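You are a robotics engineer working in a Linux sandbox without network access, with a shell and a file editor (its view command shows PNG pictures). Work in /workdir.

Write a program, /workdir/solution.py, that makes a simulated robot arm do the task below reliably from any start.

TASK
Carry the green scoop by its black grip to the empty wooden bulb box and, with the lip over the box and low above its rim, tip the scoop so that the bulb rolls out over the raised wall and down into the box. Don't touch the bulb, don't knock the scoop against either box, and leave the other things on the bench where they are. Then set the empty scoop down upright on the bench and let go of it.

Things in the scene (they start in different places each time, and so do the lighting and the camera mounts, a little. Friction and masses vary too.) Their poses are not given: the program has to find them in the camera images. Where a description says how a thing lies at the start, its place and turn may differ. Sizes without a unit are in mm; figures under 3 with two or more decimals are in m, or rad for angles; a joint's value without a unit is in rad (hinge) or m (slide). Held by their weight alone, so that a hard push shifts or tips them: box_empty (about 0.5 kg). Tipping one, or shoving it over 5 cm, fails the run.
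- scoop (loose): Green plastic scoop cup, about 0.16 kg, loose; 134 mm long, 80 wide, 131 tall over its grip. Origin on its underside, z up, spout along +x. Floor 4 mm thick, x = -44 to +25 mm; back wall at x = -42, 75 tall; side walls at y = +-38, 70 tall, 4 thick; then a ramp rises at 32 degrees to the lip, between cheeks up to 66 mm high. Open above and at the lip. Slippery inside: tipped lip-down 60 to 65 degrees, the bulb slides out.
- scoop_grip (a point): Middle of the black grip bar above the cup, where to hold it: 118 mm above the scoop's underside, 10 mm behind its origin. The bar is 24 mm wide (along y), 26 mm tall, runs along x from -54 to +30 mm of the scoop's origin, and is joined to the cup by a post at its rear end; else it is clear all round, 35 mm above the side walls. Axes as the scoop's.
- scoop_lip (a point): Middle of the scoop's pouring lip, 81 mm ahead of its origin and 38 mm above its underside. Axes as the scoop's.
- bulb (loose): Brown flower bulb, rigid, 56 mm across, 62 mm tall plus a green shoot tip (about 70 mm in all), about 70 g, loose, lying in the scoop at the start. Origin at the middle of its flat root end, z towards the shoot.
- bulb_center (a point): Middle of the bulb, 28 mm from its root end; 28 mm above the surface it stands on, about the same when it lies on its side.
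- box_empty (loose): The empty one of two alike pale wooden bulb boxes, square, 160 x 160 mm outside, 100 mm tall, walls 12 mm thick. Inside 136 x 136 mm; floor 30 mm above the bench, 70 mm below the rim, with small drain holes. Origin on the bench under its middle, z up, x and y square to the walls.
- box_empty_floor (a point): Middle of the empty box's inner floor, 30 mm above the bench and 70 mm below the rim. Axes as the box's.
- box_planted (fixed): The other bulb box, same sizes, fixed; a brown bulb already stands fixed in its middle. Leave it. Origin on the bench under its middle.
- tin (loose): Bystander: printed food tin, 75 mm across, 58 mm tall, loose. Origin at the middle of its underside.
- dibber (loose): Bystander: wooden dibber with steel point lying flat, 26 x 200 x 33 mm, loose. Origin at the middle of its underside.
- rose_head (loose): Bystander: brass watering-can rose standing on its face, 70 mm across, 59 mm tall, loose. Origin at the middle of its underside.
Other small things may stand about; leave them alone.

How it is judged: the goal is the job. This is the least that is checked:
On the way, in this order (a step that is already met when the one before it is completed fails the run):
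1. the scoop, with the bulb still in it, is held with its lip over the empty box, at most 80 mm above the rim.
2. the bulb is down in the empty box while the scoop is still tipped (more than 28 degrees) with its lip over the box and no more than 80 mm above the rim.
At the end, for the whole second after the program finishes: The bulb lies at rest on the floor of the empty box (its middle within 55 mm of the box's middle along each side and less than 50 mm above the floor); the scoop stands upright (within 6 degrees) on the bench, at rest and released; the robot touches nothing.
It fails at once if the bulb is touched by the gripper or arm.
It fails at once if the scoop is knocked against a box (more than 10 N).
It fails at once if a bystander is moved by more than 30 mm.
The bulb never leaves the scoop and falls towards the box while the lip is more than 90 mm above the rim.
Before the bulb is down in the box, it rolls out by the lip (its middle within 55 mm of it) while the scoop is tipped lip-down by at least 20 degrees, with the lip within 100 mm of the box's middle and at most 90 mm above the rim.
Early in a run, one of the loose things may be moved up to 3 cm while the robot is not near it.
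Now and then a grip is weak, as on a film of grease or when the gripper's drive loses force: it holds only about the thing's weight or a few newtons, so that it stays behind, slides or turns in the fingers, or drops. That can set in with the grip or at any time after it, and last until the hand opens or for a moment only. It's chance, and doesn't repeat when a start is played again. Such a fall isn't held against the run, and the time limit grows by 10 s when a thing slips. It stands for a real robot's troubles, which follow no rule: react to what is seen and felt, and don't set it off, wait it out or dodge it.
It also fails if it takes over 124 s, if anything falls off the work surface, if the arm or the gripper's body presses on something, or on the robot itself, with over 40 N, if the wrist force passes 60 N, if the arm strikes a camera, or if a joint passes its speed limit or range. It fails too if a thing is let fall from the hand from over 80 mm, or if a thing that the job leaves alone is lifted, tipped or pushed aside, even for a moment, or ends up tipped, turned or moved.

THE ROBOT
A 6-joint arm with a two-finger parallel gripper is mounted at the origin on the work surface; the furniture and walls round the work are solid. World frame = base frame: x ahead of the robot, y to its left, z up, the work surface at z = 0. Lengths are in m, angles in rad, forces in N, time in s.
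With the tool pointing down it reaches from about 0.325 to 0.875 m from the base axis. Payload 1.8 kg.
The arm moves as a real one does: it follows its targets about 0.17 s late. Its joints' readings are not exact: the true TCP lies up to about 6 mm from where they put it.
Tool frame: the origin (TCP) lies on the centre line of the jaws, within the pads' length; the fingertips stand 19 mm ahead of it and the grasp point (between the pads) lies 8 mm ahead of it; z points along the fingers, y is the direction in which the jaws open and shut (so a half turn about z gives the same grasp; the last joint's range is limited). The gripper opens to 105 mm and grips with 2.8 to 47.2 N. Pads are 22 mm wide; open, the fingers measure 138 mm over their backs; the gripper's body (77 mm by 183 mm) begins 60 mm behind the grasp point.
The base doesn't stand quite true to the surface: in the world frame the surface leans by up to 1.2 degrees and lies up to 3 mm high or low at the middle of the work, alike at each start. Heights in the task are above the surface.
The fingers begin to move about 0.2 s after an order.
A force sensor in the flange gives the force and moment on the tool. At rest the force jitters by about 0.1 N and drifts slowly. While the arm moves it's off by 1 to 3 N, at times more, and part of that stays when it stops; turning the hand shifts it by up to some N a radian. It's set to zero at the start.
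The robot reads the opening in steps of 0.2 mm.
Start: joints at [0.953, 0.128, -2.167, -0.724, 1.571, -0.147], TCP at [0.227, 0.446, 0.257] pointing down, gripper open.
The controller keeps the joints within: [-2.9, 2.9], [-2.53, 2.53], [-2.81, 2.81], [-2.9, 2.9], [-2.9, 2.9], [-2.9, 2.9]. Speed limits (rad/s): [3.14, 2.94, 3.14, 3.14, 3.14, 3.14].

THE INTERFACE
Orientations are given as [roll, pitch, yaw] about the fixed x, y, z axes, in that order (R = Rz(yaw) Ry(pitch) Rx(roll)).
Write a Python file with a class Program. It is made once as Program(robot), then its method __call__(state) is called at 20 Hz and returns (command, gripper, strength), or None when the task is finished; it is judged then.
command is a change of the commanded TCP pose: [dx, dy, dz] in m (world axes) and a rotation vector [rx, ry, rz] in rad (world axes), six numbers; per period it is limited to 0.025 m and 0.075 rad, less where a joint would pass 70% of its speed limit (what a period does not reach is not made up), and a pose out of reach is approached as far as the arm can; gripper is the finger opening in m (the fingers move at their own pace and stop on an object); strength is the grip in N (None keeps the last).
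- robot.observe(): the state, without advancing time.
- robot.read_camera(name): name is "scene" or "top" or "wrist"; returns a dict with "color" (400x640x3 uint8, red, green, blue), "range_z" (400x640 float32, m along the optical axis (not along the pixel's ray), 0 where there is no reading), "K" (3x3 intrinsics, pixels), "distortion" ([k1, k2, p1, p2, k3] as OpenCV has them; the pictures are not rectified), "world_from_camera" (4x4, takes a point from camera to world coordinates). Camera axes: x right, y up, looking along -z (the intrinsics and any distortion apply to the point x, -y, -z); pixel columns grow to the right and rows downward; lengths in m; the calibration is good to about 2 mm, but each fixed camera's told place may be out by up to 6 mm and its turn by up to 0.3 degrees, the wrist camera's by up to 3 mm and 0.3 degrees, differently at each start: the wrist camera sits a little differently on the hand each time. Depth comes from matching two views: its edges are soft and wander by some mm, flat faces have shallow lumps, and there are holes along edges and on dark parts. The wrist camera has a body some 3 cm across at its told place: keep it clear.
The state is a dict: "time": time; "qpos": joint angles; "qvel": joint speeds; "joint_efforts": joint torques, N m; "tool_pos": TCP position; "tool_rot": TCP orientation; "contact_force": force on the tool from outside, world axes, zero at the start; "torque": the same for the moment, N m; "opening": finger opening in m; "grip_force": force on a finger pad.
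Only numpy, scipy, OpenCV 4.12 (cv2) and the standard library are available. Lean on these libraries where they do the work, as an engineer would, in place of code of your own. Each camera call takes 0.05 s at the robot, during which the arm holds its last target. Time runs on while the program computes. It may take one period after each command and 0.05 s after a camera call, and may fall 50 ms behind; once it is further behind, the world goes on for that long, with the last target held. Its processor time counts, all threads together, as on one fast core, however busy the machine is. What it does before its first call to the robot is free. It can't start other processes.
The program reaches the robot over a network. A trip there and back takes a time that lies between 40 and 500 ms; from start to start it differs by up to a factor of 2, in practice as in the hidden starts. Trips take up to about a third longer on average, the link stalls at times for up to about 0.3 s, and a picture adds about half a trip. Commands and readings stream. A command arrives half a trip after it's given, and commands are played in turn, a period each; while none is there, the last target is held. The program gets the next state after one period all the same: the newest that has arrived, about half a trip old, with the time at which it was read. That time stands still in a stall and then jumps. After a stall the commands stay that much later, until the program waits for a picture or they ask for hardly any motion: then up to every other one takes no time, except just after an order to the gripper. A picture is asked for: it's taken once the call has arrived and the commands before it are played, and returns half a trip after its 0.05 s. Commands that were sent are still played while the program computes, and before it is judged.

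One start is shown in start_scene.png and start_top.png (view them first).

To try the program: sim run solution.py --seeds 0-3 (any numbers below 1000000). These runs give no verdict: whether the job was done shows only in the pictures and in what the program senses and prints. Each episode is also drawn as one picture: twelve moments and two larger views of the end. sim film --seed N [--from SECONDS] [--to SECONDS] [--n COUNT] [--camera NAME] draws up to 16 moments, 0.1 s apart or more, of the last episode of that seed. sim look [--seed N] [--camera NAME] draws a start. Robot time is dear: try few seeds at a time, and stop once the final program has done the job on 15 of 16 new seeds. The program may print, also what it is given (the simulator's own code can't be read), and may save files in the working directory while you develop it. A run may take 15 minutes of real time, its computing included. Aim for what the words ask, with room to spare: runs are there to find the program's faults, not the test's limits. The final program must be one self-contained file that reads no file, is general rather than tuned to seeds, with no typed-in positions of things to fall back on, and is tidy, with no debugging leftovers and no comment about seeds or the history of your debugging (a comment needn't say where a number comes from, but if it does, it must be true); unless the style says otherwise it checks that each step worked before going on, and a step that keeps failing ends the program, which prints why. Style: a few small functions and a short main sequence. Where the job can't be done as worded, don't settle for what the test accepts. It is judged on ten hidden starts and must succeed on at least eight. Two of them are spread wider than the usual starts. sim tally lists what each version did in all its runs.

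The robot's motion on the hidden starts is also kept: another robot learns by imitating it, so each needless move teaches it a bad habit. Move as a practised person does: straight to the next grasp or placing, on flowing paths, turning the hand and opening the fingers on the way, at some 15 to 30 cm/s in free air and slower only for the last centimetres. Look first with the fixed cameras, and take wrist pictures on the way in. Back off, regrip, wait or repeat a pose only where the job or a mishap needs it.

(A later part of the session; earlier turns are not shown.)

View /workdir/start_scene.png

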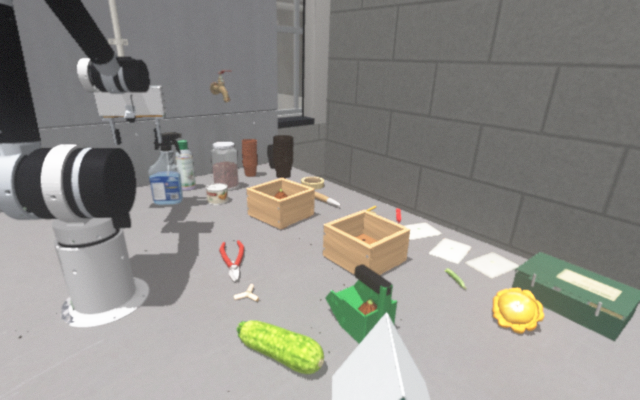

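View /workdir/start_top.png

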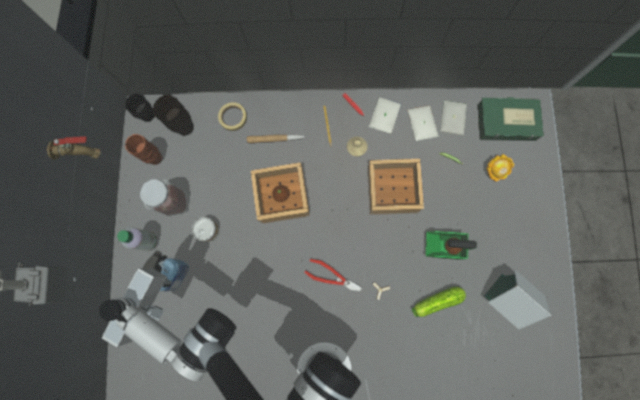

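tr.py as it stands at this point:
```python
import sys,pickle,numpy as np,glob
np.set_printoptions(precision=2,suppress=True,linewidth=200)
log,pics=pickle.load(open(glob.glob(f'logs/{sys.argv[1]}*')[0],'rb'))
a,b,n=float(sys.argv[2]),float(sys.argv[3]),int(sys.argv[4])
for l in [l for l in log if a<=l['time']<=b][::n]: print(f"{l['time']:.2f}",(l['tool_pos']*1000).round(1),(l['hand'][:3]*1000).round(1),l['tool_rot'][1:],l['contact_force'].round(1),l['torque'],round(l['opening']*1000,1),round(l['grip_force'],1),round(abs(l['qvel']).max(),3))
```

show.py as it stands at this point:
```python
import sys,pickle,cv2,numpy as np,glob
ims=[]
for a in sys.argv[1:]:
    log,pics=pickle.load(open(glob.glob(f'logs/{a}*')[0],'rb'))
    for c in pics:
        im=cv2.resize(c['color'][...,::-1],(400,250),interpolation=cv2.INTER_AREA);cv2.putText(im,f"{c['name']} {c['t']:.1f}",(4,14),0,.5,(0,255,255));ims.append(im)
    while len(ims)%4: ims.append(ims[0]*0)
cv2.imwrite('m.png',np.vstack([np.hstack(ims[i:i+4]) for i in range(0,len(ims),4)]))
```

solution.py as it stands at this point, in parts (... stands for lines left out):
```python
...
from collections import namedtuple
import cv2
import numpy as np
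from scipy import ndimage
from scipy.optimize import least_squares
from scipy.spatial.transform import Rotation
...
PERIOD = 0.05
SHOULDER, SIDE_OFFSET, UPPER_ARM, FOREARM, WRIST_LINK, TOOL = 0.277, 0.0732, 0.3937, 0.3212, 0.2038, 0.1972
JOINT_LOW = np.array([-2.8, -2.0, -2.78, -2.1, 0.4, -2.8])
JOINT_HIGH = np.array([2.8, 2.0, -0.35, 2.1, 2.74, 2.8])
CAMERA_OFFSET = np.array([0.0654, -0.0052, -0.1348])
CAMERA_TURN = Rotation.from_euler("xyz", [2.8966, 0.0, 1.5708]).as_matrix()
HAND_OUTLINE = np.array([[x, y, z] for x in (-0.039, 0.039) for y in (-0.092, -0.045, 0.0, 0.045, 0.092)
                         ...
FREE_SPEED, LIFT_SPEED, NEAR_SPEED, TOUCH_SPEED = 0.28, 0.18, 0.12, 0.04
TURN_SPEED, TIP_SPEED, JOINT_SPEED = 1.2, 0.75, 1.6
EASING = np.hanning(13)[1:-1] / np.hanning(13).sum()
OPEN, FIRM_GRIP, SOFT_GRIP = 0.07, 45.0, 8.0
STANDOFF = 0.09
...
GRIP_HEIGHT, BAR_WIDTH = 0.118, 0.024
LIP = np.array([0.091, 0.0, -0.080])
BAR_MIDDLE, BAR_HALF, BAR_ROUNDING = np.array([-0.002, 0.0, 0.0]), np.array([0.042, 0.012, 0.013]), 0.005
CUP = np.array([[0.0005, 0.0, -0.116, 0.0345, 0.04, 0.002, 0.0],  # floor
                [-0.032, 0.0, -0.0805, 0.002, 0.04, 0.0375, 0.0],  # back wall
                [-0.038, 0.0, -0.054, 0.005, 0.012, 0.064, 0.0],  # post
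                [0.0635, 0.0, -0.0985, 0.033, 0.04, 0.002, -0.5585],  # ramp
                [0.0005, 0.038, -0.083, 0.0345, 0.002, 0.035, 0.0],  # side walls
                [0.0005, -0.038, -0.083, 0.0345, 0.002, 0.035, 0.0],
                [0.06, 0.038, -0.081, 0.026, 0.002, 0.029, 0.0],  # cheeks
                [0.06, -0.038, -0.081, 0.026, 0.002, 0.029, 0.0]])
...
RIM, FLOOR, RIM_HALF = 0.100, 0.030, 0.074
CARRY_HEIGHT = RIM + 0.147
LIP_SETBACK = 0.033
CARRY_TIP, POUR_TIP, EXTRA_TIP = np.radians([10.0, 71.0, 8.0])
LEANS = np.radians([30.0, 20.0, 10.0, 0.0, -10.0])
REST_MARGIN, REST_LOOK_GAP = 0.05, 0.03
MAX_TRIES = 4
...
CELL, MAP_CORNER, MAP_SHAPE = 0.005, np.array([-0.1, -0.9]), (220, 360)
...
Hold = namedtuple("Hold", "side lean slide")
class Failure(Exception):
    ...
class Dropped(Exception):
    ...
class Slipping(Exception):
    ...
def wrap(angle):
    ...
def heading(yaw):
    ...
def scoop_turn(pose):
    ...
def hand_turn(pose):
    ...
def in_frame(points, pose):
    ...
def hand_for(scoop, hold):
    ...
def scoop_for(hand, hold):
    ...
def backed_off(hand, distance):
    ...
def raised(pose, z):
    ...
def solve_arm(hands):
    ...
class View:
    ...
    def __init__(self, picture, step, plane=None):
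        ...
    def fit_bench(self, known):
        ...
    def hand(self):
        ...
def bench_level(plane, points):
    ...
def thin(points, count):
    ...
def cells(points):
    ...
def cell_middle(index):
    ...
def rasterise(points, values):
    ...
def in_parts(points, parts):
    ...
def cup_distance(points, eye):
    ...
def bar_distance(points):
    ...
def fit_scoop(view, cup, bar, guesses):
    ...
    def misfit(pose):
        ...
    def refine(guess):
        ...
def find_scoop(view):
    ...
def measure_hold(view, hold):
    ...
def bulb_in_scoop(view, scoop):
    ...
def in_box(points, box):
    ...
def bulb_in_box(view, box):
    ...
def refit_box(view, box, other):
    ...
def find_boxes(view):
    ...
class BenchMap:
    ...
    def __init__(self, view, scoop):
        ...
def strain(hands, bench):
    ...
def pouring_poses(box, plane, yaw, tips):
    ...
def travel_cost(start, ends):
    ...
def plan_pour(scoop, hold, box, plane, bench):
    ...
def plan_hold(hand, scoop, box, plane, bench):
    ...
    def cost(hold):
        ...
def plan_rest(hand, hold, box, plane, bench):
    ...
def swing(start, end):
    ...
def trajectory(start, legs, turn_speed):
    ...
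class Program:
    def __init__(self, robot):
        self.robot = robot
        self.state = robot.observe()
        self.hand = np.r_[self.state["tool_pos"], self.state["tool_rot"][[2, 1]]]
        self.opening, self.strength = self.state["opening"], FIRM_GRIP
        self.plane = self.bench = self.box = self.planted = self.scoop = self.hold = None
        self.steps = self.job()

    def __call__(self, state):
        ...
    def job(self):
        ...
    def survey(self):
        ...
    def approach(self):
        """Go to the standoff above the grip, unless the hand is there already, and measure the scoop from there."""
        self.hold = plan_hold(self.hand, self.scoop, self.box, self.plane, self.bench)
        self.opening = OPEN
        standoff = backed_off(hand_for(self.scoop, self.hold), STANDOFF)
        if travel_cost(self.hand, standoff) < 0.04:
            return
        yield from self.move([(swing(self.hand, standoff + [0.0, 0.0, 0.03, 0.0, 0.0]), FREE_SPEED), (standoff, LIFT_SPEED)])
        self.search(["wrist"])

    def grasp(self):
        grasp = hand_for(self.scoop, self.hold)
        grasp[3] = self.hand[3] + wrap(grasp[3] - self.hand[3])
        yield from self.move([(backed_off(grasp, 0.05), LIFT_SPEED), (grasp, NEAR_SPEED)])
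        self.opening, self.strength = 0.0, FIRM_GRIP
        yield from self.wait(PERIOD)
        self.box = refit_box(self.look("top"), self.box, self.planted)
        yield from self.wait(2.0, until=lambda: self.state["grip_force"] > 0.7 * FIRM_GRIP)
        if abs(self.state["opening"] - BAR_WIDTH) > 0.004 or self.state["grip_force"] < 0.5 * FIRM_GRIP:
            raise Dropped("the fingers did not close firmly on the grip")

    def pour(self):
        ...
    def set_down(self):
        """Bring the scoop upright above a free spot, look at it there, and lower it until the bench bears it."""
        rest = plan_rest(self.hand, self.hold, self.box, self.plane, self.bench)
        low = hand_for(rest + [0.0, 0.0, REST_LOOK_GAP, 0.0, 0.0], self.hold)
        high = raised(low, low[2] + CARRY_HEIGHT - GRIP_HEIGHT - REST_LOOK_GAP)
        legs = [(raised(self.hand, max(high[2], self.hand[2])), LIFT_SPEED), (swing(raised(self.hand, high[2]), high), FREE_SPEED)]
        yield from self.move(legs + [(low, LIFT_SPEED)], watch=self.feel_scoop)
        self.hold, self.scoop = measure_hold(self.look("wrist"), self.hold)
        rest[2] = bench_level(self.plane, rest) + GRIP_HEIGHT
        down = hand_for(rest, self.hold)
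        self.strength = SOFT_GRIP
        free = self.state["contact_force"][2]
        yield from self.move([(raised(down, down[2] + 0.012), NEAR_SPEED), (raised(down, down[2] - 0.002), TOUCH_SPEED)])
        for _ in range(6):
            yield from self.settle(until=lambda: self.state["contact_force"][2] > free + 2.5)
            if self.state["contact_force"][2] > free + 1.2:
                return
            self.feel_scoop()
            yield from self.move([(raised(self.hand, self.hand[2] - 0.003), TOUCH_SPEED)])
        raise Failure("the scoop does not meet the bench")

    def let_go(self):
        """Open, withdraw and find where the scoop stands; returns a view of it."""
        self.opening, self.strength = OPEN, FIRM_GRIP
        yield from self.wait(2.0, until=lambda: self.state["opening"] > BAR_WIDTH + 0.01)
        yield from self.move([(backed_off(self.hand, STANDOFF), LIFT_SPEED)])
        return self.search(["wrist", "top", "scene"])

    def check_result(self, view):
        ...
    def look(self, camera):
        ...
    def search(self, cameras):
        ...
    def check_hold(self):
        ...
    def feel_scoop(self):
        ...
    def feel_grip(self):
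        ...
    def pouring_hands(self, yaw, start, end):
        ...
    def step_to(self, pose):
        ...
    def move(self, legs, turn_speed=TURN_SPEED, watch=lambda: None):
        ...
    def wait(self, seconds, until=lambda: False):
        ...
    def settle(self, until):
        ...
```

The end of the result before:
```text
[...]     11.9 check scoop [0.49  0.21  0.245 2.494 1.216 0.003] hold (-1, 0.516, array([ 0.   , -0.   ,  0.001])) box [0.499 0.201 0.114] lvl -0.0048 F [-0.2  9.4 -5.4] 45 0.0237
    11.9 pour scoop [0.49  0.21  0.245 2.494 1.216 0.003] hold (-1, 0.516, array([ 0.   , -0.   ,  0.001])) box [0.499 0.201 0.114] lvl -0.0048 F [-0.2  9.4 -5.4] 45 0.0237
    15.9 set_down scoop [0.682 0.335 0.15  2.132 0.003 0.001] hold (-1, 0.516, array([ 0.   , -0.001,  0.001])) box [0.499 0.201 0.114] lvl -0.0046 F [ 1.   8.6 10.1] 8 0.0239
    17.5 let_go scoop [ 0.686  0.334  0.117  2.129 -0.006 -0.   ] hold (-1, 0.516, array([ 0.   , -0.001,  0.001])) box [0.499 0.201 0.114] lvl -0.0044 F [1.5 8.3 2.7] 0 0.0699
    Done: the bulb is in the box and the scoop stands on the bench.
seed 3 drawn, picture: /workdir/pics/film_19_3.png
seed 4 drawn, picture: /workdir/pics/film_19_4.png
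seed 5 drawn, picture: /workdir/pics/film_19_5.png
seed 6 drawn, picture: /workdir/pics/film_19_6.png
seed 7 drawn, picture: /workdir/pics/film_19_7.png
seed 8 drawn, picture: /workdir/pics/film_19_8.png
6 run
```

```bash
cd /workdir; python3 tr.py 19625463 15.5 16.7 2; sim film --seed 8 --from 10.6 --to 13.0 --n 12 --camera scene
```

```text
15.54 [683.  332.5 145.1] [682.  331.9 121.8] [ 0.51 -1.01] [1.9 9.1 2.2] [-0.36 -0.2  -0.  ] 23.9 8.0 0.083
15.64 [682.7 332.5 140. ] [682.  331.9 118.6] [ 0.51 -1.01] [2.  9.1 2.2] [-0.41 -0.24 -0.02] 23.9 8.0 0.125
15.74 [682.4 332.4 133.2] [682.  331.9 116.6] [ 0.51 -1.01] [2.3 8.8 1.2] [-0.42 -0.23 -0.03] 23.9 8.0 0.124
15.84 [682.1 332.3 126.8] [682.  331.9 115.8] [ 0.51 -1.01] [1.7 8.5 1.1] [-0.42 -0.24 -0.03] 23.9 8.0 0.101
15.94 [682.4 332.7 123. ] [682.  331.9 115.7] [ 0.52 -1.01] [ 1.   8.6 10.1] [0.02 0.41 0.11] 23.9 8.0 0.132
16.05 [684.  333.3 122.9] [682.  331.9 115.7] [ 0.51 -1.01] [-1.4  7.8 16.5] [0.5  1.14 0.3 ] 23.9 8.0 0.064
16.14 [684.7 333.5 122.6] [682.  331.9 115.7] [ 0.51 -1.01] [-1.5  6.9 17.6] [0.44 1.15 0.3 ] 24.1 8.0 0.024
16.25 [685.  333.7 122.3] [682.  331.9 115.7] [ 0.51 -1.  ] [-2.6  6.6 22.4] [0.59 1.85 0.4 ] 23.7 45.0 0.012
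16.34 [685.1 333.7 122.3] [682.  331.9 115.7] [ 0.51 -1.  ] [-2.6  7.1 21.5] [0.6  1.82 0.38] 23.7 45.0 0.002
16.43 [684.3 333.4 120.7] [682.  331.9 115.7] [ 0.51 -1.01] [1.5 8.3 0.9] [-0.4  -0.19  0.01] 27.9 0.0 0.047
16.54 [683.1 333.1 117.5] [682.  331.8 115.8] [ 0.52 -1.01] [2.  8.8 2.3] [-0.32 -0.17 -0.01] 46.0 0.0 0.024
16.64 [682.9 332.8 116.7] [682.4 331.1 117.3] [ 0.51 -1.01] [1.9 9.3 2.4] [-0.34 -0.16 -0.03] 64.1 0.0 0.011
picture: /workdir/pics/part_0_8.png
```

View /workdir/pics/part_0_8.png

```bash
cd /workdir; python3 show.py 19625463;  python3 tr.py 19625463 14.0 15.6 2
```

View /workdir/m.png

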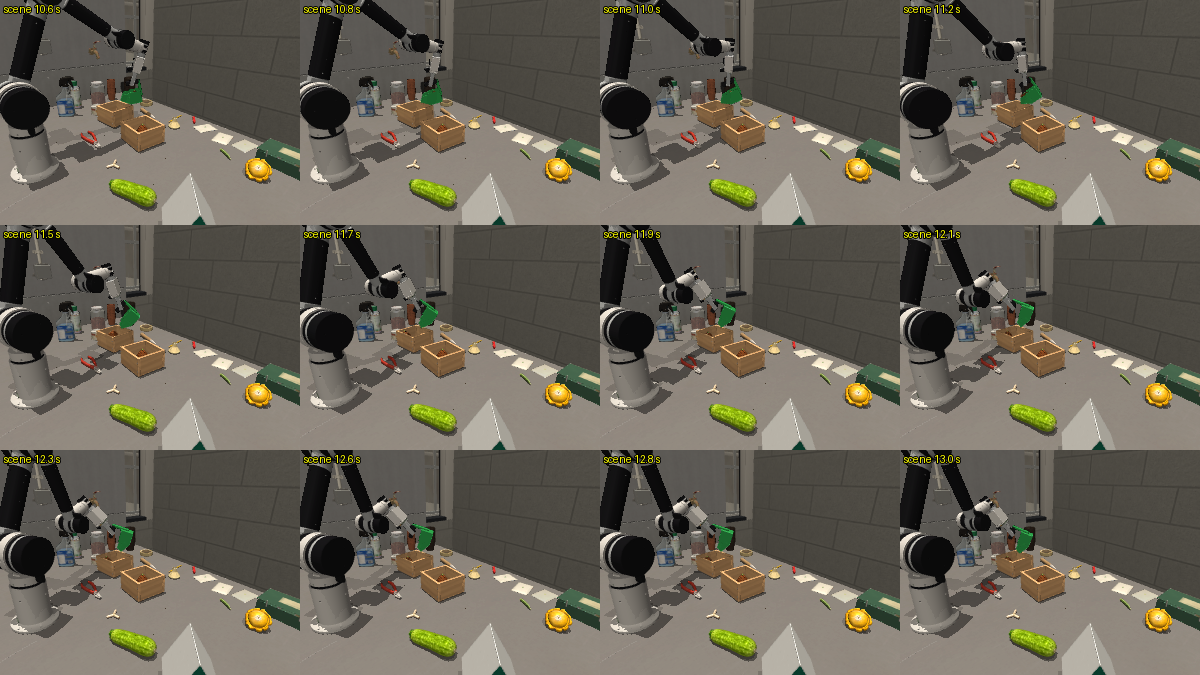

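```text
14.03 [659.3 326.9 239.4] [682.6 332.  188.3] [ 0.39 -0.97] [0.7 9.6 1.4] [-0.28 -0.22 -0.04] 23.7 45.0 0.748
14.13 [669.7 332.8 230.6] [682.6 332.  171.4] [ 0.45 -0.99] [1.2 9.3 1.6] [-0.32 -0.24 -0.02] 23.7 45.0 0.456
14.23 [674.1 335.8 216.9] [682.6 332.  158.2] [ 0.49 -1.  ] [2.7 8.9 1.6] [-0.34 -0.28 -0.04] 23.7 45.0 0.273
14.33 [677.5 336.6 203.5] [682.6 332.  150.5] [ 0.51 -1.01] [2.2 9.4 1.7] [-0.4  -0.23 -0.03] 23.7 45.0 0.368
14.43 [682.  336.8 191.7] [682.6 332.  147.8] [ 0.51 -1.  ] [2.8 8.7 1.6] [-0.39 -0.26 -0.03] 23.7 45.0 0.352
14.54 [681.9 336.8 174.2] [682.6 332.  147.5] [ 0.51 -1.01] [1.4 9.7 1.3] [-0.43 -0.24 -0.01] 23.7 45.0 0.297
15.05 [683.2 332.7 149.5] [682.6 332.  147.1] [ 0.51 -1.01] [1.8 9.2 1.3] [-0.42 -0.22 -0.02] 23.7 45.0 0.009
15.14 [683.1 332.6 149.4] [682.5 332.  144.8] [ 0.51 -1.01] [1.9 8.9 1.3] [-0.41 -0.23 -0.01] 23.7 45.0 0.006
15.24 [683.1 332.5 149.4] [682.3 332.  139.5] [ 0.51 -1.01] [1.5 8.8 1.3] [-0.42 -0.22 -0.02] 23.9 8.0 0.005
15.34 [683.1 332.5 149.2] [682.1 331.9 132.7] [ 0.51 -1.01] [1.9 9.4 1.8] [-0.4  -0.24 -0.02] 23.9 8.0 0.009
15.44 [683.3 332.5 148.1] [682.  331.9 126.4] [ 0.51 -1.01] [2.1 9.2 1.7] [-0.39 -0.25 -0.04] 23.9 8.0 0.053
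15.54 [683.  332.5 145.1] [682.  331.9 121.8] [ 0.51 -1.01] [1.9 9.1 2.2] [-0.36 -0.2  -0.  ] 23.9 8.0 0.083
```

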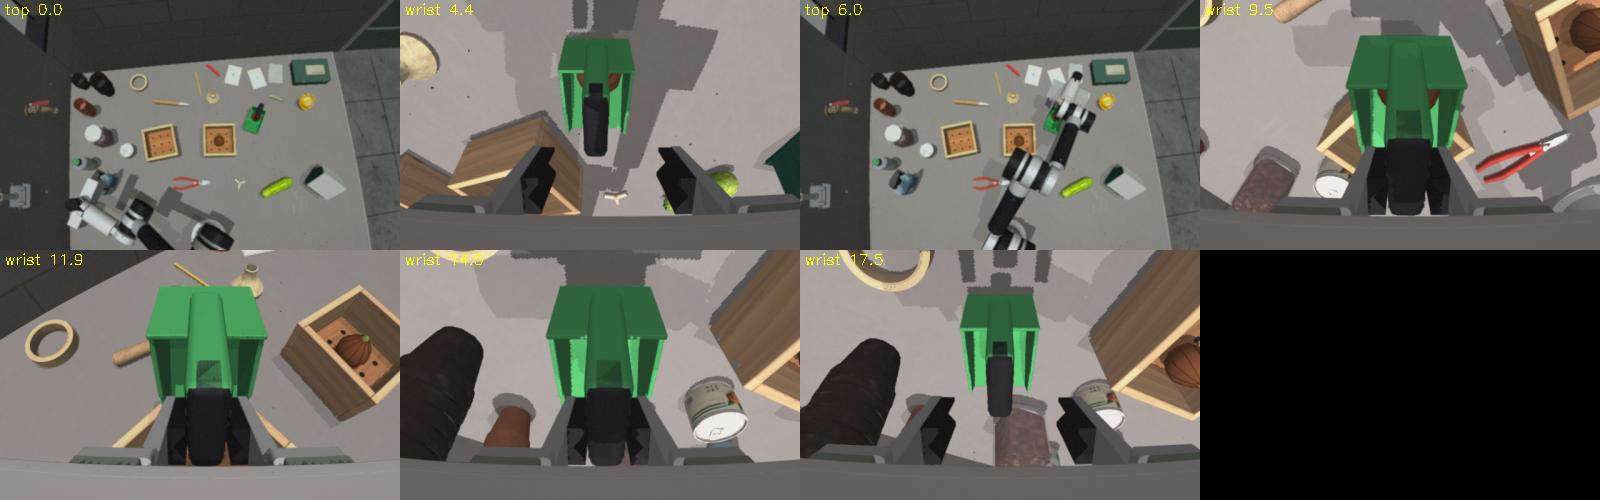

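```bash
cd /workdir; cat > contact.py <<'E'
import pickle,glob,sys,numpy as np
from solution import *
np.set_printoptions(precision=1,suppress=True,linewidth=200)
for f in sorted(glob.glob('logs/*.pkl'))[-int(sys.argv[1]):]:
    log,pics=pickle.load(open(f,'rb'));plane=View(pics[0],1).plane
    soft=[l for l in log if l['f']==8]
    if not soft: continue
    f0=soft[0]['contact_force'][2];t0=soft[0]['time']
    c=next((l for l in log if l['time']>t0 and l['contact_force'][2]>f0+3),None)
    p=[p for p in pics if p['t']<t0+.01][-1];v=View(p,2,plane);h=v.hand()
    side=1 if h[4]<0 else -1
    try: hold,sc=measure_hold(v,Hold(side,abs(h[4]),np.zeros(3)))
    except Slipping: continue
    exp=h[2]-(sc[2]-.118-bench_level(v.plane,sc))
    print(f,side,'pic hand',h[:3]*1e3,'exp',round(exp*1e3,1),'contact',c and round(c['tool_pos'][2]*1e3,1),'cmd',round(soft[-1]['hand'][2]*1e3,1),'peak',round(max(l['contact_force'][2] for l in log if l['time']>t0)-f0,1),'offs',(soft[1]['tool_pos']-soft[0]['hand'][:3])*1e3)
E
python3 contact.py 9; python3 tr.py 19625463 15.7 16.6 1
```

```text
logs/19484146_1361.pkl -1 pic hand [ 608.8 -316.1  155.1] exp 121.5 contact 121.4 cmd 119.5 peak 5.9 offs [ 0.6 -0.   2.2]
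logs/19484202_1362.pkl 1 pic hand [ 504.4 -296.9  153. ] exp 116.1 contact 117.0 cmd 114.1 peak 8.7 offs [ 0.9 -0.1  2.8]
logs/19484336_1360.pkl 1 pic hand [ 549.9 -207.4  156.1] exp 116.8 contact 117.2 cmd 114.8 peak 9.7 offs [1.  0.1 2.7]
logs/19600943_1473.pkl -1 pic hand [428.9 202.1 148.6] exp 118.8 contact 119.0 cmd 116.8 peak 8.1 offs [0.8 1.  2.4]
logs/19601003_1477.pkl 1 pic hand [ 595.9 -248.6  155.9] exp 120.3 contact 120.1 cmd 118.3 peak 7.7 offs [1.1 0.5 2.8]
logs/19601075_1474.pkl -1 pic hand [ 576.8 -344.4  149.7] exp 114.4 contact 114.6 cmd 112.4 peak 8.5 offs [0.6 0.  2.2]
logs/19601192_1475.pkl 1 pic hand [637.2 322.6 149. ] exp 115.9 contact 116.6 cmd 114.0 peak 6.8 offs [0.9 0.8 2.7]
logs/19623940_1505.pkl -1 pic hand [575.2 217.1 148.3] exp 116.7 contact 117.3 cmd 114.8 peak 7.6 offs [0.5 0.8 2.2]
logs/19625463_1508.pkl -1 pic hand [682.  334.5 151.1] exp 117.7 contact 123.0 cmd 115.7 peak 20.9 offs [0.6 0.7 2.1]
15.74 [682.4 332.4 133.2] [682.  331.9 116.6] [ 0.51 -1.01] [2.3 8.8 1.2] [-0.42 -0.23 -0.03] 23.9 8.0 0.124
15.80 [682.2 332.3 129.3] [682.  331.9 116.1] [ 0.51 -1.01] [2.2 8.6 1.3] [-0.43 -0.24 -0.01] 23.9 8.0 0.117
15.84 [682.1 332.3 126.8] [682.  331.9 115.8] [ 0.51 -1.01] [1.7 8.5 1.1] [-0.42 -0.24 -0.03] 23.9 8.0 0.101
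15.89 [682.  332.3 124.2] [682.  331.9 115.7] [ 0.51 -1.01] [2.3 8.8 1.4] [-0.42 -0.25 -0.02] 23.9 8.0 0.095
15.94 [682.4 332.7 123. ] [682.  331.9 115.7] [ 0.52 -1.01] [ 1.   8.6 10.1] [0.02 0.41 0.11] 23.9 8.0 0.132
15.99 [683.4 333.1 123. ] [682.  331.9 115.7] [ 0.51 -1.01] [-0.7  8.  14.3] [0.37 0.97 0.24] 23.9 8.0 0.087
16.05 [684.  333.3 122.9] [682.  331.9 115.7] [ 0.51 -1.01] [-1.4  7.8 16.5] [0.5  1.14 0.3 ] 23.9 8.0 0.064
16.09 [684.4 333.5 122.9] [682.  331.9 115.7] [ 0.51 -1.01] [-1.8  7.6 17.9] [0.61 1.2  0.31] 24.1 8.0 0.05
16.14 [684.7 333.5 122.6] [682.  331.9 115.7] [ 0.51 -1.01] [-1.5  6.9 17.6] [0.44 1.15 0.3 ] 24.1 8.0 0.024
16.19 [684.9 333.6 122.4] [682.  331.9 115.7] [ 0.51 -1.01] [-0.9  7.2 19.8] [0.53 1.47 0.31] 23.7 45.1 0.013
16.25 [685.  333.7 122.3] [682.  331.9 115.7] [ 0.51 -1.  ] [-2.6  6.6 22.4] [0.59 1.85 0.4 ] 23.7 45.0 0.012
16.29 [685.1 333.7 122.4] [682.  331.9 115.7] [ 0.51 -1.  ] [-2.5  7.1 21.6] [0.61 1.83 0.4 ] 23.7 45.0 0.003
16.34 [685.1 333.7 122.3] [682.  331.9 115.7] [ 0.51 -1.  ] [-2.6  7.1 21.5] [0.6  1.82 0.38] 23.7 45.0 0.002
16.40 [685.1 333.6 122.1] [682.  331.9 115.7] [ 0.51 -1.  ] [3.6 5.6 4.5] [-0.5  -0.28 -0.02] 24.5 0.0 0.04
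16.43 [684.3 333.4 120.7] [682.  331.9 115.7] [ 0.51 -1.01] [1.5 8.3 0.9] [-0.4  -0.19  0.01] 27.9 0.0 0.047
16.49 [683.5 333.1 118.7] [682.  331.9 115.7] [ 0.51 -1.01] [1.8 9.2 1.8] [-0.37 -0.17 -0.02] 37.0 0.0 0.03
16.54 [683.1 333.1 117.5] [682.  331.8 115.8] [ 0.52 -1.01] [2.  8.8 2.3] [-0.32 -0.17 -0.01] 46.0 0.0 0.024
16.59 [682.9 333.  116.9] [682.1 331.6 116.2] [ 0.52 -1.01] [2.1 9.1 3.1] [-0.31 -0.17 -0.02] 55.5 0.0 0.006
```

```bash
cd /workdir; python3 - <<'E'
s=open('solution.py').read()
s=s.replace("""        self.opening, self.strength = OPEN, FIRM_GRIP
        yield from self.wait(2.0""","""        self.opening = OPEN
        yield from self.wait(2.0""")
open('solution.py','w').write(s)
E
cat > fault_tail.py <<'E'

_Dbg=Program
class Program(_Dbg):
    # FAULT=(trigger, delay ticks, kind, length ticks)
    _n=None;_done=False;_checks=0
    def _say(s,n):
        super()._say(n)
        if n=='check': s._checks+=1;n+=str(s._checks)
        if n==FAULT[0] and s._n is None: s._n=-FAULT[1]
    def __call__(s,st):
        if s._n is not None and not s._done and FAULT[2]=='grease' and 1<st['grip_force']<40 or (s._n is not None and FAULT[2]=='grease' and s._n<FAULT[3]+15 and s.strength>40 and s.opening==0 and st['opening']>.02 and st['opening']<.026): st=dict(st,grip_force=45.)
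        r=super().__call__(st)
        if r is None or s._n is None: return r
        s._n+=1
        if s._n>0 and s.opening>0: s._done=True
        if s._done or not 0<s._n<=FAULT[3]: return r
        if s._n==1: print('FAULT at',st['time'])
        return (r[0],.028,r[2]) if FAULT[2]=='drop' else (r[0],r[1],2.8)
E
cat > fault.sh <<'E'
#!/bin/bash
# name seed fault
(cat solution.py dbg_tail.py; echo "FAULT=$3"; cat fault_tail.py) > f_$1.py
echo "=== $1 $3"; sim run f_$1.py --seeds $2 | cut -c1-200
E
chmod +x fault.sh
./fault.sh a 3 "('grasp',0,'grease',9999)"; ./fault.sh b 4 "('check1',10,'grease',22)"; ./fault.sh c 1 "('grasp',5,'drive',9999)"; ./fault.sh d 2 "('grasp',30,'drop',6)"
```

```text
=== a ('grasp',0,'grease',9999)
seed 3: ran (34.35 s, 0.27 s of it while the program computed)
  peaks (forces smoothed over 0.04 s; joint_speed as a share of its limit): {'wrist_N': 6.61, 'joint_speed': 0.51}
  printed:
    log 19751911_1680
    4.2 approach scoop [ 0.392 -0.321  0.118  0.093 -0.007  0.006] hold (1, 0.349, array([0., 0., 0.])) box [ 0.53  -0.049  0.038] lvl -0.0034 F [ 1.4 -2.   0.5] 0 0.0699
    6.7 grasp scoop [ 0.392 -0.321  0.118  0.093 -0.007  0.006] hold (1, 0.349, array([0., 0., 0.])) box [ 0.55  -0.056  0.043] lvl -0.0034 F [-0.4 -1.9  2.1] 45 0.0237
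    FAULT at 6.7167
    8.8 check scoop [ 0.444 -0.089  0.244  0.272  0.17   0.004] hold (1, 0.349, array([-0.001,  0.   ,  0.002])) box [ 0.55  -0.056  0.043] lvl -0.0021 F [ 0.5 -2.2 -1.8] 45 0.0239
    11.4 check scoop [ 0.563 -0.048  0.247  0.267  0.293  0.001] hold (1, -0.576, array([0.002, 0.   , 0.006])) box [ 0.552 -0.052  0.051] lvl -0.0033 F [-0.  -1.1 -3.2] 45 0.0239
    11.4 pour scoop [ 0.563 -0.048  0.247  0.267  0.293  0.001] hold (1, -0.576, array([0.002, 0.   , 0.006])) box [ 0.552 -0.052  0.051] lvl -0.0033 F [-0.  -1.1 -3.2] 45 0.0239
    Setting the scoop down to take it anew: it has shifted in the fingers.
    15.4 set_down scoop [ 0.594 -0.25   0.154  0.269 -0.053 -0.002] hold (1, -0.628, array([ 0.002, -0.   ,  0.006])) box [ 0.552 -0.052  0.051] lvl -0.0057 F [-0.7 -1.2 -0.7] 45 0.0239
    17.1 let_go scoop [ 0.594 -0.253  0.117  0.266 -0.005  0.012] hold (1, -0.628, array([ 0.002, -0.   ,  0.006])) box [ 0.552 -0.052  0.051] lvl -0.0057 F [ 0.4 -0.8 -0.9] 0 0.0699
    19.4 approach scoop [ 0.592 -0.253  0.118  0.275 -0.012  0.001] hold (1, 0.524, array([0., 0., 0.])) box [ 0.552 -0.052  0.051] lvl -0.004 F [-0.  -2.1  1.2] 0 0.0699
    21.9 grasp scoop [ 0.592 -0.253  0.118  0.275 -0.012  0.001] hold (1, 0.524, array([0., 0., 0.])) box [ 0.55  -0.057  0.053] lvl -0.004 F [ 2.6 -0.7 -0. ] 45 0.0237
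    23.8 check scoop [ 0.467 -0.126  0.249  0.604  0.174 -0.006] hold (1, 0.534, array([-0.002, -0.   ,  0.001])) box [ 0.55  -0.057  0.053] lvl -0.002 F [ 0.7 -0.1 -2.7] 45 0.0237
    26.3 check scoop [ 0.558 -0.045  0.25   0.608  1.214 -0.011] hold (1, 0.526, array([-0.002, -0.   ,  0.001])) box [ 0.55  -0.054  0.043] lvl -0.0029 F [ 0.6 -0.4 -2.6] 45 0.0237
    26.3 pour scoop [ 0.558 -0.045  0.25   0.608  1.214 -0.011] hold (1, 0.526, array([-0.002, -0.   ,  0.001])) box [ 0.55  -0.054  0.043] lvl -0.0029 F [ 0.6 -0.4 -2.6] 45 0.0237
    30.7 set_down scoop [ 0.595 -0.265  0.154  0.624  0.004  0.003] hold (1, 0.529, array([-0.002, -0.   ,  0.001])) box [ 0.55  -0.054  0.043] lvl -0.0037 F [-0.7 -0.6  1.3] 8 0.0239
    32.4 let_go scoop [ 0.594 -0.267  0.118  0.632 -0.01   0.005] hold (1, 0.529, array([-0.002, -0.   ,  0.001])) box [ 0.55  -0.054  0.043] lvl -0.0037 F [-0.4 -1.3 -0.1] 0 0.0699
    Done: the bulb is in the box and the scoop stands on the bench.
seed 3 drawn, picture: /workdir/pics/film_20_3.png
1 run
=== b ('check1',10,'grease',22)
seed 4: ran (32.51 s, 0.21 s of it while the program computed)
  peaks (forces smoothed over 0.04 s; joint_speed as a share of its limit): {'wrist_N': 6.05, 'joint_speed': 0.37}
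  printed:
    log 19792002_1703
    4.0 approach scoop [ 0.538 -0.335  0.113  3.891 -0.003 -0.012] hold (-1, 0.524, array([0., 0., 0.])) box [ 0.574 -0.136  1.47 ] lvl -0.0075 F [1.  1.2 1.1] 0 0.0699
    6.5 grasp scoop [ 0.538 -0.335  0.113  3.891 -0.003 -0.012] hold (-1, 0.524, array([0., 0., 0.])) box [ 0.591 -0.144  1.46 ] lvl -0.0075 F [0.5 2.6 2.1] 45 0.0237
    8.8 check scoop [ 0.668 -0.077  0.241  3.898  0.172 -0.013] hold (-1, 0.523, array([0.   , 0.   , 0.001])) box [ 0.591 -0.144  1.46 ] lvl -0.007 F [ 0.6  2.1 -1.7] 45 0.0237
    FAULT at 9.6667
    11.2 check scoop [ 0.604 -0.143  0.242  3.902  0.374  0.005] hold (-1, -0.329, array([0.004, 0.   , 0.009])) box [ 0.603 -0.145  1.457] lvl -0.0056 F [-1.3  0.8 -4.7] 45 0.0237
    11.2 pour scoop [ 0.604 -0.143  0.242  3.902  0.374  0.005] hold (-1, -0.329, array([0.004, 0.   , 0.009])) box [ 0.603 -0.145  1.457] lvl -0.0056 F [-1.3  0.8 -4.7] 45 0.0237
    Setting the scoop down to take it anew: it has shifted in the fingers.
    15.0 set_down scoop [ 0.578 -0.342  0.149  3.899  0.008 -0.003] hold (-1, -0.324, array([ 0.004, -0.   ,  0.009])) box [ 0.603 -0.145  1.457] lvl -0.0068 F [-1.2  1.4  0.1] 45 0.0239
    16.5 let_go scoop [ 0.578 -0.345  0.114  3.886 -0.    -0.002] hold (-1, -0.324, array([ 0.004, -0.   ,  0.009])) box [ 0.603 -0.145  1.457] lvl -0.0069 F [-0.9  0.6 -1. ] 0 0.0699
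    18.3 approach scoop [ 0.576 -0.347  0.113  3.89  -0.005 -0.01 ] hold (-1, 0.524, array([0., 0., 0.])) box [ 0.603 -0.145  1.457] lvl -0.0078 F [0.4 2.3 0.2] 0 0.0699
    20.6 grasp scoop [ 0.576 -0.347  0.113  3.89  -0.005 -0.01 ] hold (-1, 0.524, array([0., 0., 0.])) box [ 0.592 -0.145  1.465] lvl -0.0078 F [0.5 1.5 1. ] 45 0.0237
    22.9 check scoop [ 0.67  -0.075  0.242  3.891  0.174 -0.002] hold (-1, 0.523, array([-0.   ,  0.   ,  0.001])) box [ 0.592 -0.145  1.465] lvl -0.0071 F [ 0.5  1.4 -1.4] 45 0.0237
    25.3 check scoop [ 0.599 -0.149  0.245  3.902  1.212  0.006] hold (-1, 0.509, array([-0.   , -0.   ,  0.001])) box [ 0.603 -0.145  1.46 ] lvl -0.0055 F [-0.9  1.1 -4.8] 45 0.0237
    25.3 pour scoop [ 0.599 -0.149  0.245  3.902  1.212  0.006] hold (-1, 0.509, array([-0.   , -0.   ,  0.001])) box [ 0.603 -0.145  1.46 ] lvl -0.0055 F [-0.9  1.1 -4.8] 45 0.0237
    29.2 set_down scoop [ 0.576 -0.347  0.148  3.887 -0.145 -0.013] hold (-1, 0.361, array([-0.001,  0.001,  0.003])) box [ 0.603 -0.145  1.46 ] lvl -0.0076 F [0.2 2.3 1.9] 8 0.0239
    30.7 let_go scoop [ 0.574 -0.345  0.113  3.896 -0.006 -0.006] hold (-1, 0.361, array([-0.001,  0.001,  0.003])) box [ 0.603 -0.145  1.46 ] lvl -0.0078 F [0.4 2.3 2. ] 0 0.0699
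    Done: the bulb is in the box and the scoop stands on the bench.
seed 4 drawn, picture: /workdir/pics/film_21_4.png
1 run
=== c ('grasp',5,'drive',9999)
seed 1: ran (26.35 s, 0.22 s of it while the program computed)
  peaks (forces smoothed over 0.04 s; joint_speed as a share of its limit): {'wrist_N': 5.03, 'joint_speed': 0.43}
  printed:
    log 19859987_1750
    4.2 approach scoop [ 0.587 -0.327  0.117  3.746 -0.007 -0.015] hold (-1, 0.524, array([0., 0., 0.])) box [ 0.585 -0.111  0.192] lvl -0.0036 F [ 0.1 -0.1  1. ] 0 0.0699
    6.5 grasp scoop [ 0.587 -0.327  0.117  3.746 -0.007 -0.015] hold (-1, 0.524, array([0., 0., 0.])) box [ 0.608 -0.121  0.175] lvl -0.0036 F [ 0.1 -0.1  1.1] 45 0.0237
    FAULT at 6.75
    7.2 pour scoop [ 0.587 -0.327  0.117  3.746 -0.007 -0.015] hold (-1, 0.524, array([0., 0., 0.])) box [ 0.608 -0.121  0.175] lvl -0.0036 F [-1.5  0.8 -4.5] 3 0.0239
    Setting the scoop down to take it anew: the grip has gone weak.
    10.4 set_down scoop [ 0.591 -0.327  0.153  3.75   0.008 -0.   ] hold (-1, 0.529, array([-0.   , -0.002,  0.002])) box [ 0.608 -0.121  0.175] lvl -0.0036 F [-0.8  0.7  0.2] 3 0.0239
    12.0 let_go scoop [ 0.594 -0.327  0.117  3.753 -0.007 -0.008] hold (-1, 0.529, array([-0.   , -0.002,  0.002])) box [ 0.608 -0.121  0.175] lvl -0.0037 F [-0.2 -0.6  1.1] 0 0.0699
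    12.0 approach scoop [ 0.594 -0.327  0.117  3.753 -0.007 -0.008] hold (-1, 0.524, array([0., 0., 0.])) box [ 0.608 -0.121  0.175] lvl -0.0037 F [-0.2 -0.6  1.1] 0 0.0699
    14.2 grasp scoop [ 0.594 -0.327  0.117  3.753 -0.007 -0.008] hold (-1, 0.524, array([0., 0., 0.])) box [ 0.608 -0.121  0.188] lvl -0.0037 F [-0.   1.3  3. ] 45 0.0237
    16.5 check scoop [ 0.693 -0.063  0.247  3.758  0.176 -0.003] hold (-1, 0.526, array([-0.   , -0.002,  0.002])) box [ 0.608 -0.121  0.188] lvl -0.0039 F [-1.6 -0.1 -2.2] 45 0.0237
    18.9 check scoop [ 0.609 -0.127  0.249  3.753  1.22  -0.001] hold (-1, 0.516, array([-0.   , -0.002,  0.002])) box [ 0.615 -0.124  0.194] lvl -0.0045 F [-3.8 -2.3 -3.7] 45 0.0237
    18.9 pour scoop [ 0.609 -0.127  0.249  3.753  1.22  -0.001] hold (-1, 0.516, array([-0.   , -0.002,  0.002])) box [ 0.615 -0.124  0.194] lvl -0.0045 F [-3.8 -2.3 -3.7] 45 0.0237
    23.0 set_down scoop [ 0.607 -0.313  0.151  3.755  0.003  0.004] hold (-1, 0.517, array([-0.   , -0.003,  0.002])) box [ 0.615 -0.124  0.194] lvl -0.0038 F [-0.5  1.9  3.1] 8 0.0239
    24.6 let_go scoop [ 0.61  -0.312  0.117  3.758 -0.008 -0.005] hold (-1, 0.517, array([-0.   , -0.003,  0.002])) box [ 0.615 -0.124  0.194] lvl -0.0037 F [-0.8  0.2  0.7] 0 0.0699
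    Done: the bulb is in the box and the scoop stands on the bench.
seed 1 drawn, picture: /workdir/pics/film_22_1.png
1 run
=== d ('grasp',30,'drop',6)
seed 2: ran (29.0 s, 0.23 s of it while the program computed)
  peaks (forces smoothed over 0.04 s; joint_speed as a share of its limit): {'wrist_N': 5.62, 'joint_speed': 0.51}
  printed:
    log 19891129_1773
    4.6 approach scoop [ 0.362 -0.452  0.115  5.574 -0.004  0.008] hold (1, 0.349, array([0., 0., 0.])) box [ 0.572 -0.001  0.057] lvl -0.0064 F [-3.1 -1.   0.3] 0 0.0699
    7.2 grasp scoop [ 0.362 -0.452  0.115  5.574 -0.004  0.008] hold (1, 0.349, array([0., 0., 0.])) box [0.588 0.008 0.049] lvl -0.0064 F [-4.8 -0.4  3.8] 45 0.0237
    7.6 pour scoop [ 0.362 -0.452  0.115  5.574 -0.004  0.008] hold (1, 0.349, array([0., 0., 0.])) box [0.588 0.008 0.049] lvl -0.0064 F [-3.7 -0.8  0.4] 8 0.0239
    Setting the scoop down to take it anew: the grip has gone weak.
    8.7 set_down scoop [ 0.362 -0.452  0.115  5.574 -0.004  0.008] hold (1, 0.349, array([0., 0., 0.])) box [0.588 0.008 0.049] lvl -0.0064 F [-2.6  0.  -0. ] 0 0.0004
    Looking for the scoop: it has left the fingers.
    10.5 let_go scoop [ 0.361 -0.451  0.115  5.579 -0.006  0.003] hold (1, 0.349, array([0., 0., 0.])) box [0.588 0.008 0.049] lvl -0.0065 F [-2.9 -0.2 -0.5] 0 0.0699
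    12.1 approach scoop [ 0.361 -0.451  0.115  5.574 -0.006  0.007] hold (1, 0.349, array([0., 0., 0.])) box [0.588 0.008 0.049] lvl -0.0064 F [-2.5 -0.3 -1.2] 0 0.0699
    14.7 grasp scoop [ 0.361 -0.451  0.115  5.574 -0.006  0.007] hold (1, 0.349, array([0., 0., 0.])) box [0.587 0.007 0.039] lvl -0.0064 F [-4.2 -0.9  2.1] 45 0.0237
    17.9 check scoop [ 0.502  0.073  0.247 -0.711  0.17   0.005] hold (1, 0.351, array([-0.001,  0.   ,  0.002])) box [0.587 0.007 0.039] lvl -0.0071 F [-3.7  0.1 -2. ] 45 0.0237
    20.4 check scoop [ 0.59   0.005  0.246 -0.732  1.205 -0.025] hold (1, 0.337, array([-0.001,  0.   ,  0.002])) box [0.581 0.01  0.046] lvl -0.0026 F [-2.4 -1.  -2.3] 45 0.0237
    20.4 pour scoop [ 0.59   0.005  0.246 -0.732  1.205 -0.025] hold (1, 0.337, array([-0.001,  0.   ,  0.002])) box [0.581 0.01  0.046] lvl -0.0026 F [-2.4 -1.  -2.3] 45 0.0237
    25.3 set_down scoop [ 0.549 -0.208  0.154 -0.712  0.001  0.003] hold (1, 0.338, array([-0.001,  0.001,  0.002])) box [0.581 0.01  0.046] lvl -0.0077 F [-3.7 -0.3  1.2] 8 0.0239
    27.0 let_go scoop [ 0.548 -0.207  0.115  5.572 -0.004  0.001] hold (1, 0.338, array([-0.001,  0.001,  0.002])) box [0.581 0.01  0.046] lvl -0.0075 F [-3.9 -0.9 -1. ] 0 0.0699
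    Done: the bulb is in the box and the scoop stands on the bench.
seed 2 drawn, picture: /workdir/pics/film_23_2.png
1 run
```

```bash
cd /workdir; python3 - <<'E'
s=open('solution.py').read()
a=s.index("        rest = plan_rest(self.hand");b=s.index("        self.hold, self.scoop = measure_hold(self.look")
s=s[:a]+'''        over_pickup = np.linalg.norm(self.hand[:2] - self.pickup[:2]) < 0.01
        rest = self.pickup if over_pickup else plan_rest(self.hand, self.hold, self.box, self.plane, self.bench)
        low = hand_for(rest + [0.0, 0.0, REST_LOOK_GAP, 0.0, 0.0], self.hold)
        yield from self.move([(swing(self.hand, raised(low, self.hand[2])), FREE_SPEED), (low, LIFT_SPEED)],
                             watch=self.feel_scoop)
'''+s[b:]
s=s.replace("""        grasp = hand_for(self.scoop, self.hold)
        grasp[3]""","""        self.pickup = np.r_[self.scoop[:4], 0.0]
        grasp = hand_for(self.scoop, self.hold)
        grasp[3]""").replace("self.scoop = self.hold = None","self.scoop = self.pickup = self.hold = None")
open('solution.py','w').write(s)
E
./fault.sh a 2 "('grasp',28,'drop',5)"; ./fault.sh b 3 "('check1',1,'drop',5)"; ./fault.sh c 7 "('check2',1,'drop',5)"; ./fault.sh d 6 "('check2',24,'drop',5)"
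```

```text
=== a ('grasp',28,'drop',5)
seed 2: ran (14.59 s, 0.24 s of it while the program computed)
  peaks (forces smoothed over 0.04 s; joint_speed as a share of its limit): {'wrist_N': 5.45, 'joint_speed': 0.24}
  printed:
    log 19966749_1820
    4.6 approach scoop [ 0.363 -0.452  0.115  5.578 -0.005 -0.001] hold (1, 0.349, array([0., 0., 0.])) box [ 0.572 -0.001  0.057] lvl -0.0065 F [-2.6 -0.7 -0. ] 0 0.0699
    7.1 grasp scoop [ 0.363 -0.452  0.115  5.578 -0.005 -0.001] hold (1, 0.349, array([0., 0., 0.])) box [0.587 0.008 0.051] lvl -0.0065 F [-3.3 -0.5  1.9] 45 0.0237
    FAULT at 8.5333
    9.3 pour scoop [ 0.363 -0.452  0.115  5.578 -0.005 -0.001] hold (1, 0.349, array([0., 0., 0.])) box [0.587 0.008 0.051] lvl -0.0065 F [-2.6 -1.2 -0.8] 0 0.0279
    Setting the scoop down to take it anew: the grip has gone weak.
    9.6 set_down scoop [ 0.363 -0.452  0.115  5.578 -0.005 -0.001] hold (1, 0.349, array([0., 0., 0.])) box [0.587 0.008 0.051] lvl -0.0065 F [-3.2 -0.6  0.5] 0 0.0004
    Looking for the scoop: it has left the fingers.
    11.5 let_go scoop None hold (1, 0.349, array([0., 0., 0.])) box [0.587 0.008 0.051] lvl -0.0067 F [-3.1 -0.8  0.2] 0 0.0699
    Stopped: the scoop is not seen standing anywhere.
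seed 2 drawn, picture: /workdir/pics/film_24_2.png
1 run
=== b ('check1',1,'drop',5)
seed 3: ran (15.31 s, 0.26 s of it while the program computed)
  peaks (forces smoothed over 0.04 s; joint_speed as a share of its limit): {'wrist_N': 6.85, 'joint_speed': 0.34}
  printed:
    log 19986209_1843
    4.2 approach scoop [ 0.392 -0.321  0.118  0.1   -0.009  0.006] hold (1, 0.349, array([0., 0., 0.])) box [ 0.53  -0.049  0.038] lvl -0.0034 F [ 1.1 -1.7  0.6] 0 0.0699
    6.7 grasp scoop [ 0.392 -0.321  0.118  0.1   -0.009  0.006] hold (1, 0.349, array([0., 0., 0.])) box [ 0.55  -0.056  0.043] lvl -0.0034 F [-1.4 -1.7  2.2] 45 0.0237
    8.8 check scoop [ 0.444 -0.09   0.244  0.268  0.176  0.006] hold (1, 0.356, array([-0.001,  0.   ,  0.002])) box [ 0.55  -0.056  0.043] lvl -0.0021 F [ 0.5 -2.1 -1.8] 45 0.0237
    FAULT at 9.4
    10.2 pour scoop [ 0.444 -0.09   0.244  0.268  0.176  0.006] hold (1, 0.356, array([-0.001,  0.   ,  0.002])) box [ 0.551 -0.052  0.042] lvl -0.0021 F [ 0.  -1.5 -0.8] 0 0.0279
    Setting the scoop down to take it anew: the grip has gone weak.
    10.5 set_down scoop [ 0.444 -0.09   0.244  0.268  0.176  0.006] hold (1, 0.356, array([-0.001,  0.   ,  0.002])) box [ 0.551 -0.052  0.042] lvl -0.0021 F [ 0.4 -1.  -0.1] 0 0.0004
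    Looking for the scoop: it has left the fingers.
    12.3 let_go scoop None hold (1, 0.356, array([-0.001,  0.   ,  0.002])) box [ 0.551 -0.052  0.042] lvl -0.0025 F [-0.4 -1.1  0. ] 0 0.0699
    Stopped: the scoop is not seen standing anywhere.
seed 3 drawn, picture: /workdir/pics/film_25_3.png
1 run
=== c ('check2',1,'drop',5)
seed 7: ran (20.66 s, 0.2 s of it while the program computed)
  peaks (forces smoothed over 0.04 s; joint_speed as a share of its limit): {'wrist_N': 52.15, 'joint_speed': 0.39}
  printed:
    log 20003298_1866
    4.4 approach scoop [ 0.63  -0.282  0.117  2.026 -0.01  -0.01 ] hold (-1, 0.524, array([0., 0., 0.])) box [0.531 0.018 1.448] lvl -0.0086 F [-1.7 -5.8 -0.7] 0 0.0699
    7.1 grasp scoop [ 0.63  -0.282  0.117  2.026 -0.01  -0.01 ] hold (-1, 0.524, array([0., 0., 0.])) box [0.517 0.011 1.447] lvl -0.0086 F [-2.  -4.8 -2.7] 45 0.0237
    9.1 check scoop [ 0.569 -0.091  0.25   2.03   0.172 -0.004] hold (-1, 0.524, array([ 0.001, -0.001,  0.   ])) box [0.517 0.011 1.447] lvl -0.0082 F [-2.5 -4.3 -3.8] 45 0.0237
    11.7 check scoop [ 0.516  0.018  0.247  2.027  1.221 -0.004] hold (-1, 0.515, array([ 0.001, -0.001,  0.   ])) box [0.521 0.007 1.445] lvl -0.0107 F [-4.  -2.3  0.1] 45 0.0237
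    11.7 pour scoop [ 0.516  0.018  0.247  2.027  1.221 -0.004] hold (-1, 0.515, array([ 0.001, -0.001,  0.   ])) box [0.521 0.007 1.445] lvl -0.0107 F [-4.  -2.3  0.1] 45 0.0237
    FAULT at 12.55
    16.8 set_down scoop [ 0.573  0.243  0.175  2.004 -0.582  0.37 ] hold (-1, -0.069, array([-0.034, -0.009, -0.012])) box [0.521 0.007 1.445] lvl -0.0087 F [-12.8  -2.8  43.8] 17 0.0241
    18.6 let_go scoop [ 0.564  0.199  0.137  1.906 -0.78   0.012] hold (-1, -0.069, array([-0.034, -0.009, -0.012])) box [0.521 0.007 1.445] lvl -0.0092 F [-4.  -3.6 -0.6] 0 0.0699
    Stopped: the scoop does not stand upright.
seed 7 drawn, picture: /workdir/pics/film_26_7.png
1 run
=== d ('check2',24,'drop',5)
seed 6: stopped at 16.20 s: the program stopped with an error, or used up its computing time (16.2 s, 0.23 s of it while the program computed)
  peaks (forces smoothed over 0.04 s; joint_speed as a share of its limit): {'wrist_N': 4.15, 'joint_speed': 0.38}
  printed:
    Traceback (most recent call last):
      File "/workdir/f_d.py", line 675, in __call__
        r=super().__call__(st)
      File "/workdir/f_d.py", line 645, in __call__
        try: r=super().__call__(st)
               ~~~~~~~~~~~~~~~~^^^^
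      File "/workdir/f_d.py", line 454, in __call__
        command = next(self.steps, None)
      File "/workdir/f_d.py", line 470, in job
        yield from self.set_down()
      File "/workdir/f_d.py", line 655, in f
        try: return (yield from getattr(_Base,n)(s,*a))
                     ^^^^^^^^^^^^^^^^^^^^^^^^^^^^^^^^^
      File "/workdir/f_d.py", line 533, in set_down
        self.hold, self.scoop = measure_hold(self.look("wrist"), self.hold)
                                ~~~~~~~~~~~~^^^^^^^^^^^^^^^^^^^^^^^^^^^^^^^
      File "/workdir/f_d.py", line 270, in measure_hold
        raise Slipping("the scoop cannot be made out in the hand")
    program.Slipping: the scoop cannot be made out in the hand
    log 20034800_1889
    4.5 approach scoop [ 0.436 -0.365  0.118  1.844 -0.01  -0.022] hold (-1, 0.524, array([0., 0., 0.])) box [ 0.617  0.21  -0.04 ] lvl -0.0059 F [-0.2 -7.7 -1.7] 0 0.0699
    7.1 grasp scoop [ 0.436 -0.365  0.118  1.844 -0.01  -0.022] hold (-1, 0.524, array([0., 0., 0.])) box [ 0.641  0.207 -0.031] lvl -0.0059 F [-0.4 -6.7 -4.2] 45 0.0237
    10.2 check scoop [ 0.666  0.099  0.247  1.843  0.169 -0.003] hold (-1, 0.521, array([0.001, 0.001, 0.001])) box [ 0.641  0.207 -0.031] lvl -0.005 F [-0.4 -7.9 -3.6] 45 0.0237
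    12.8 check scoop [ 0.641  0.221  0.248  1.826  1.213 -0.019] hold (-1, 0.514, array([0.001, 0.001, 0.001])) box [ 0.643  0.208 -0.028] lvl -0.0069 F [-0.5 -9.4  1. ] 45 0.0237
    12.8 pour scoop [ 0.641  0.221  0.248  1.826  1.213 -0.019] hold (-1, 0.514, array([0.001, 0.001, 0.001])) box [ 0.643  0.208 -0.028] lvl -0.0069 F [-0.5 -9.4  1. ] 45 0.0237
    FAULT at 14.5417
    15.4 set_down scoop [ 0.641  0.221  0.248  1.826  1.213 -0.019] hold (-1, 0.514, array([0.001, 0.001, 0.001])) box [ 0.643  0.208 -0.028] lvl -0.0028 F [-1.2 -6.2 -2.7] 0 0.0175
seed 6 drawn, picture: /workdir/pics/film_27_6.png
1 run
```

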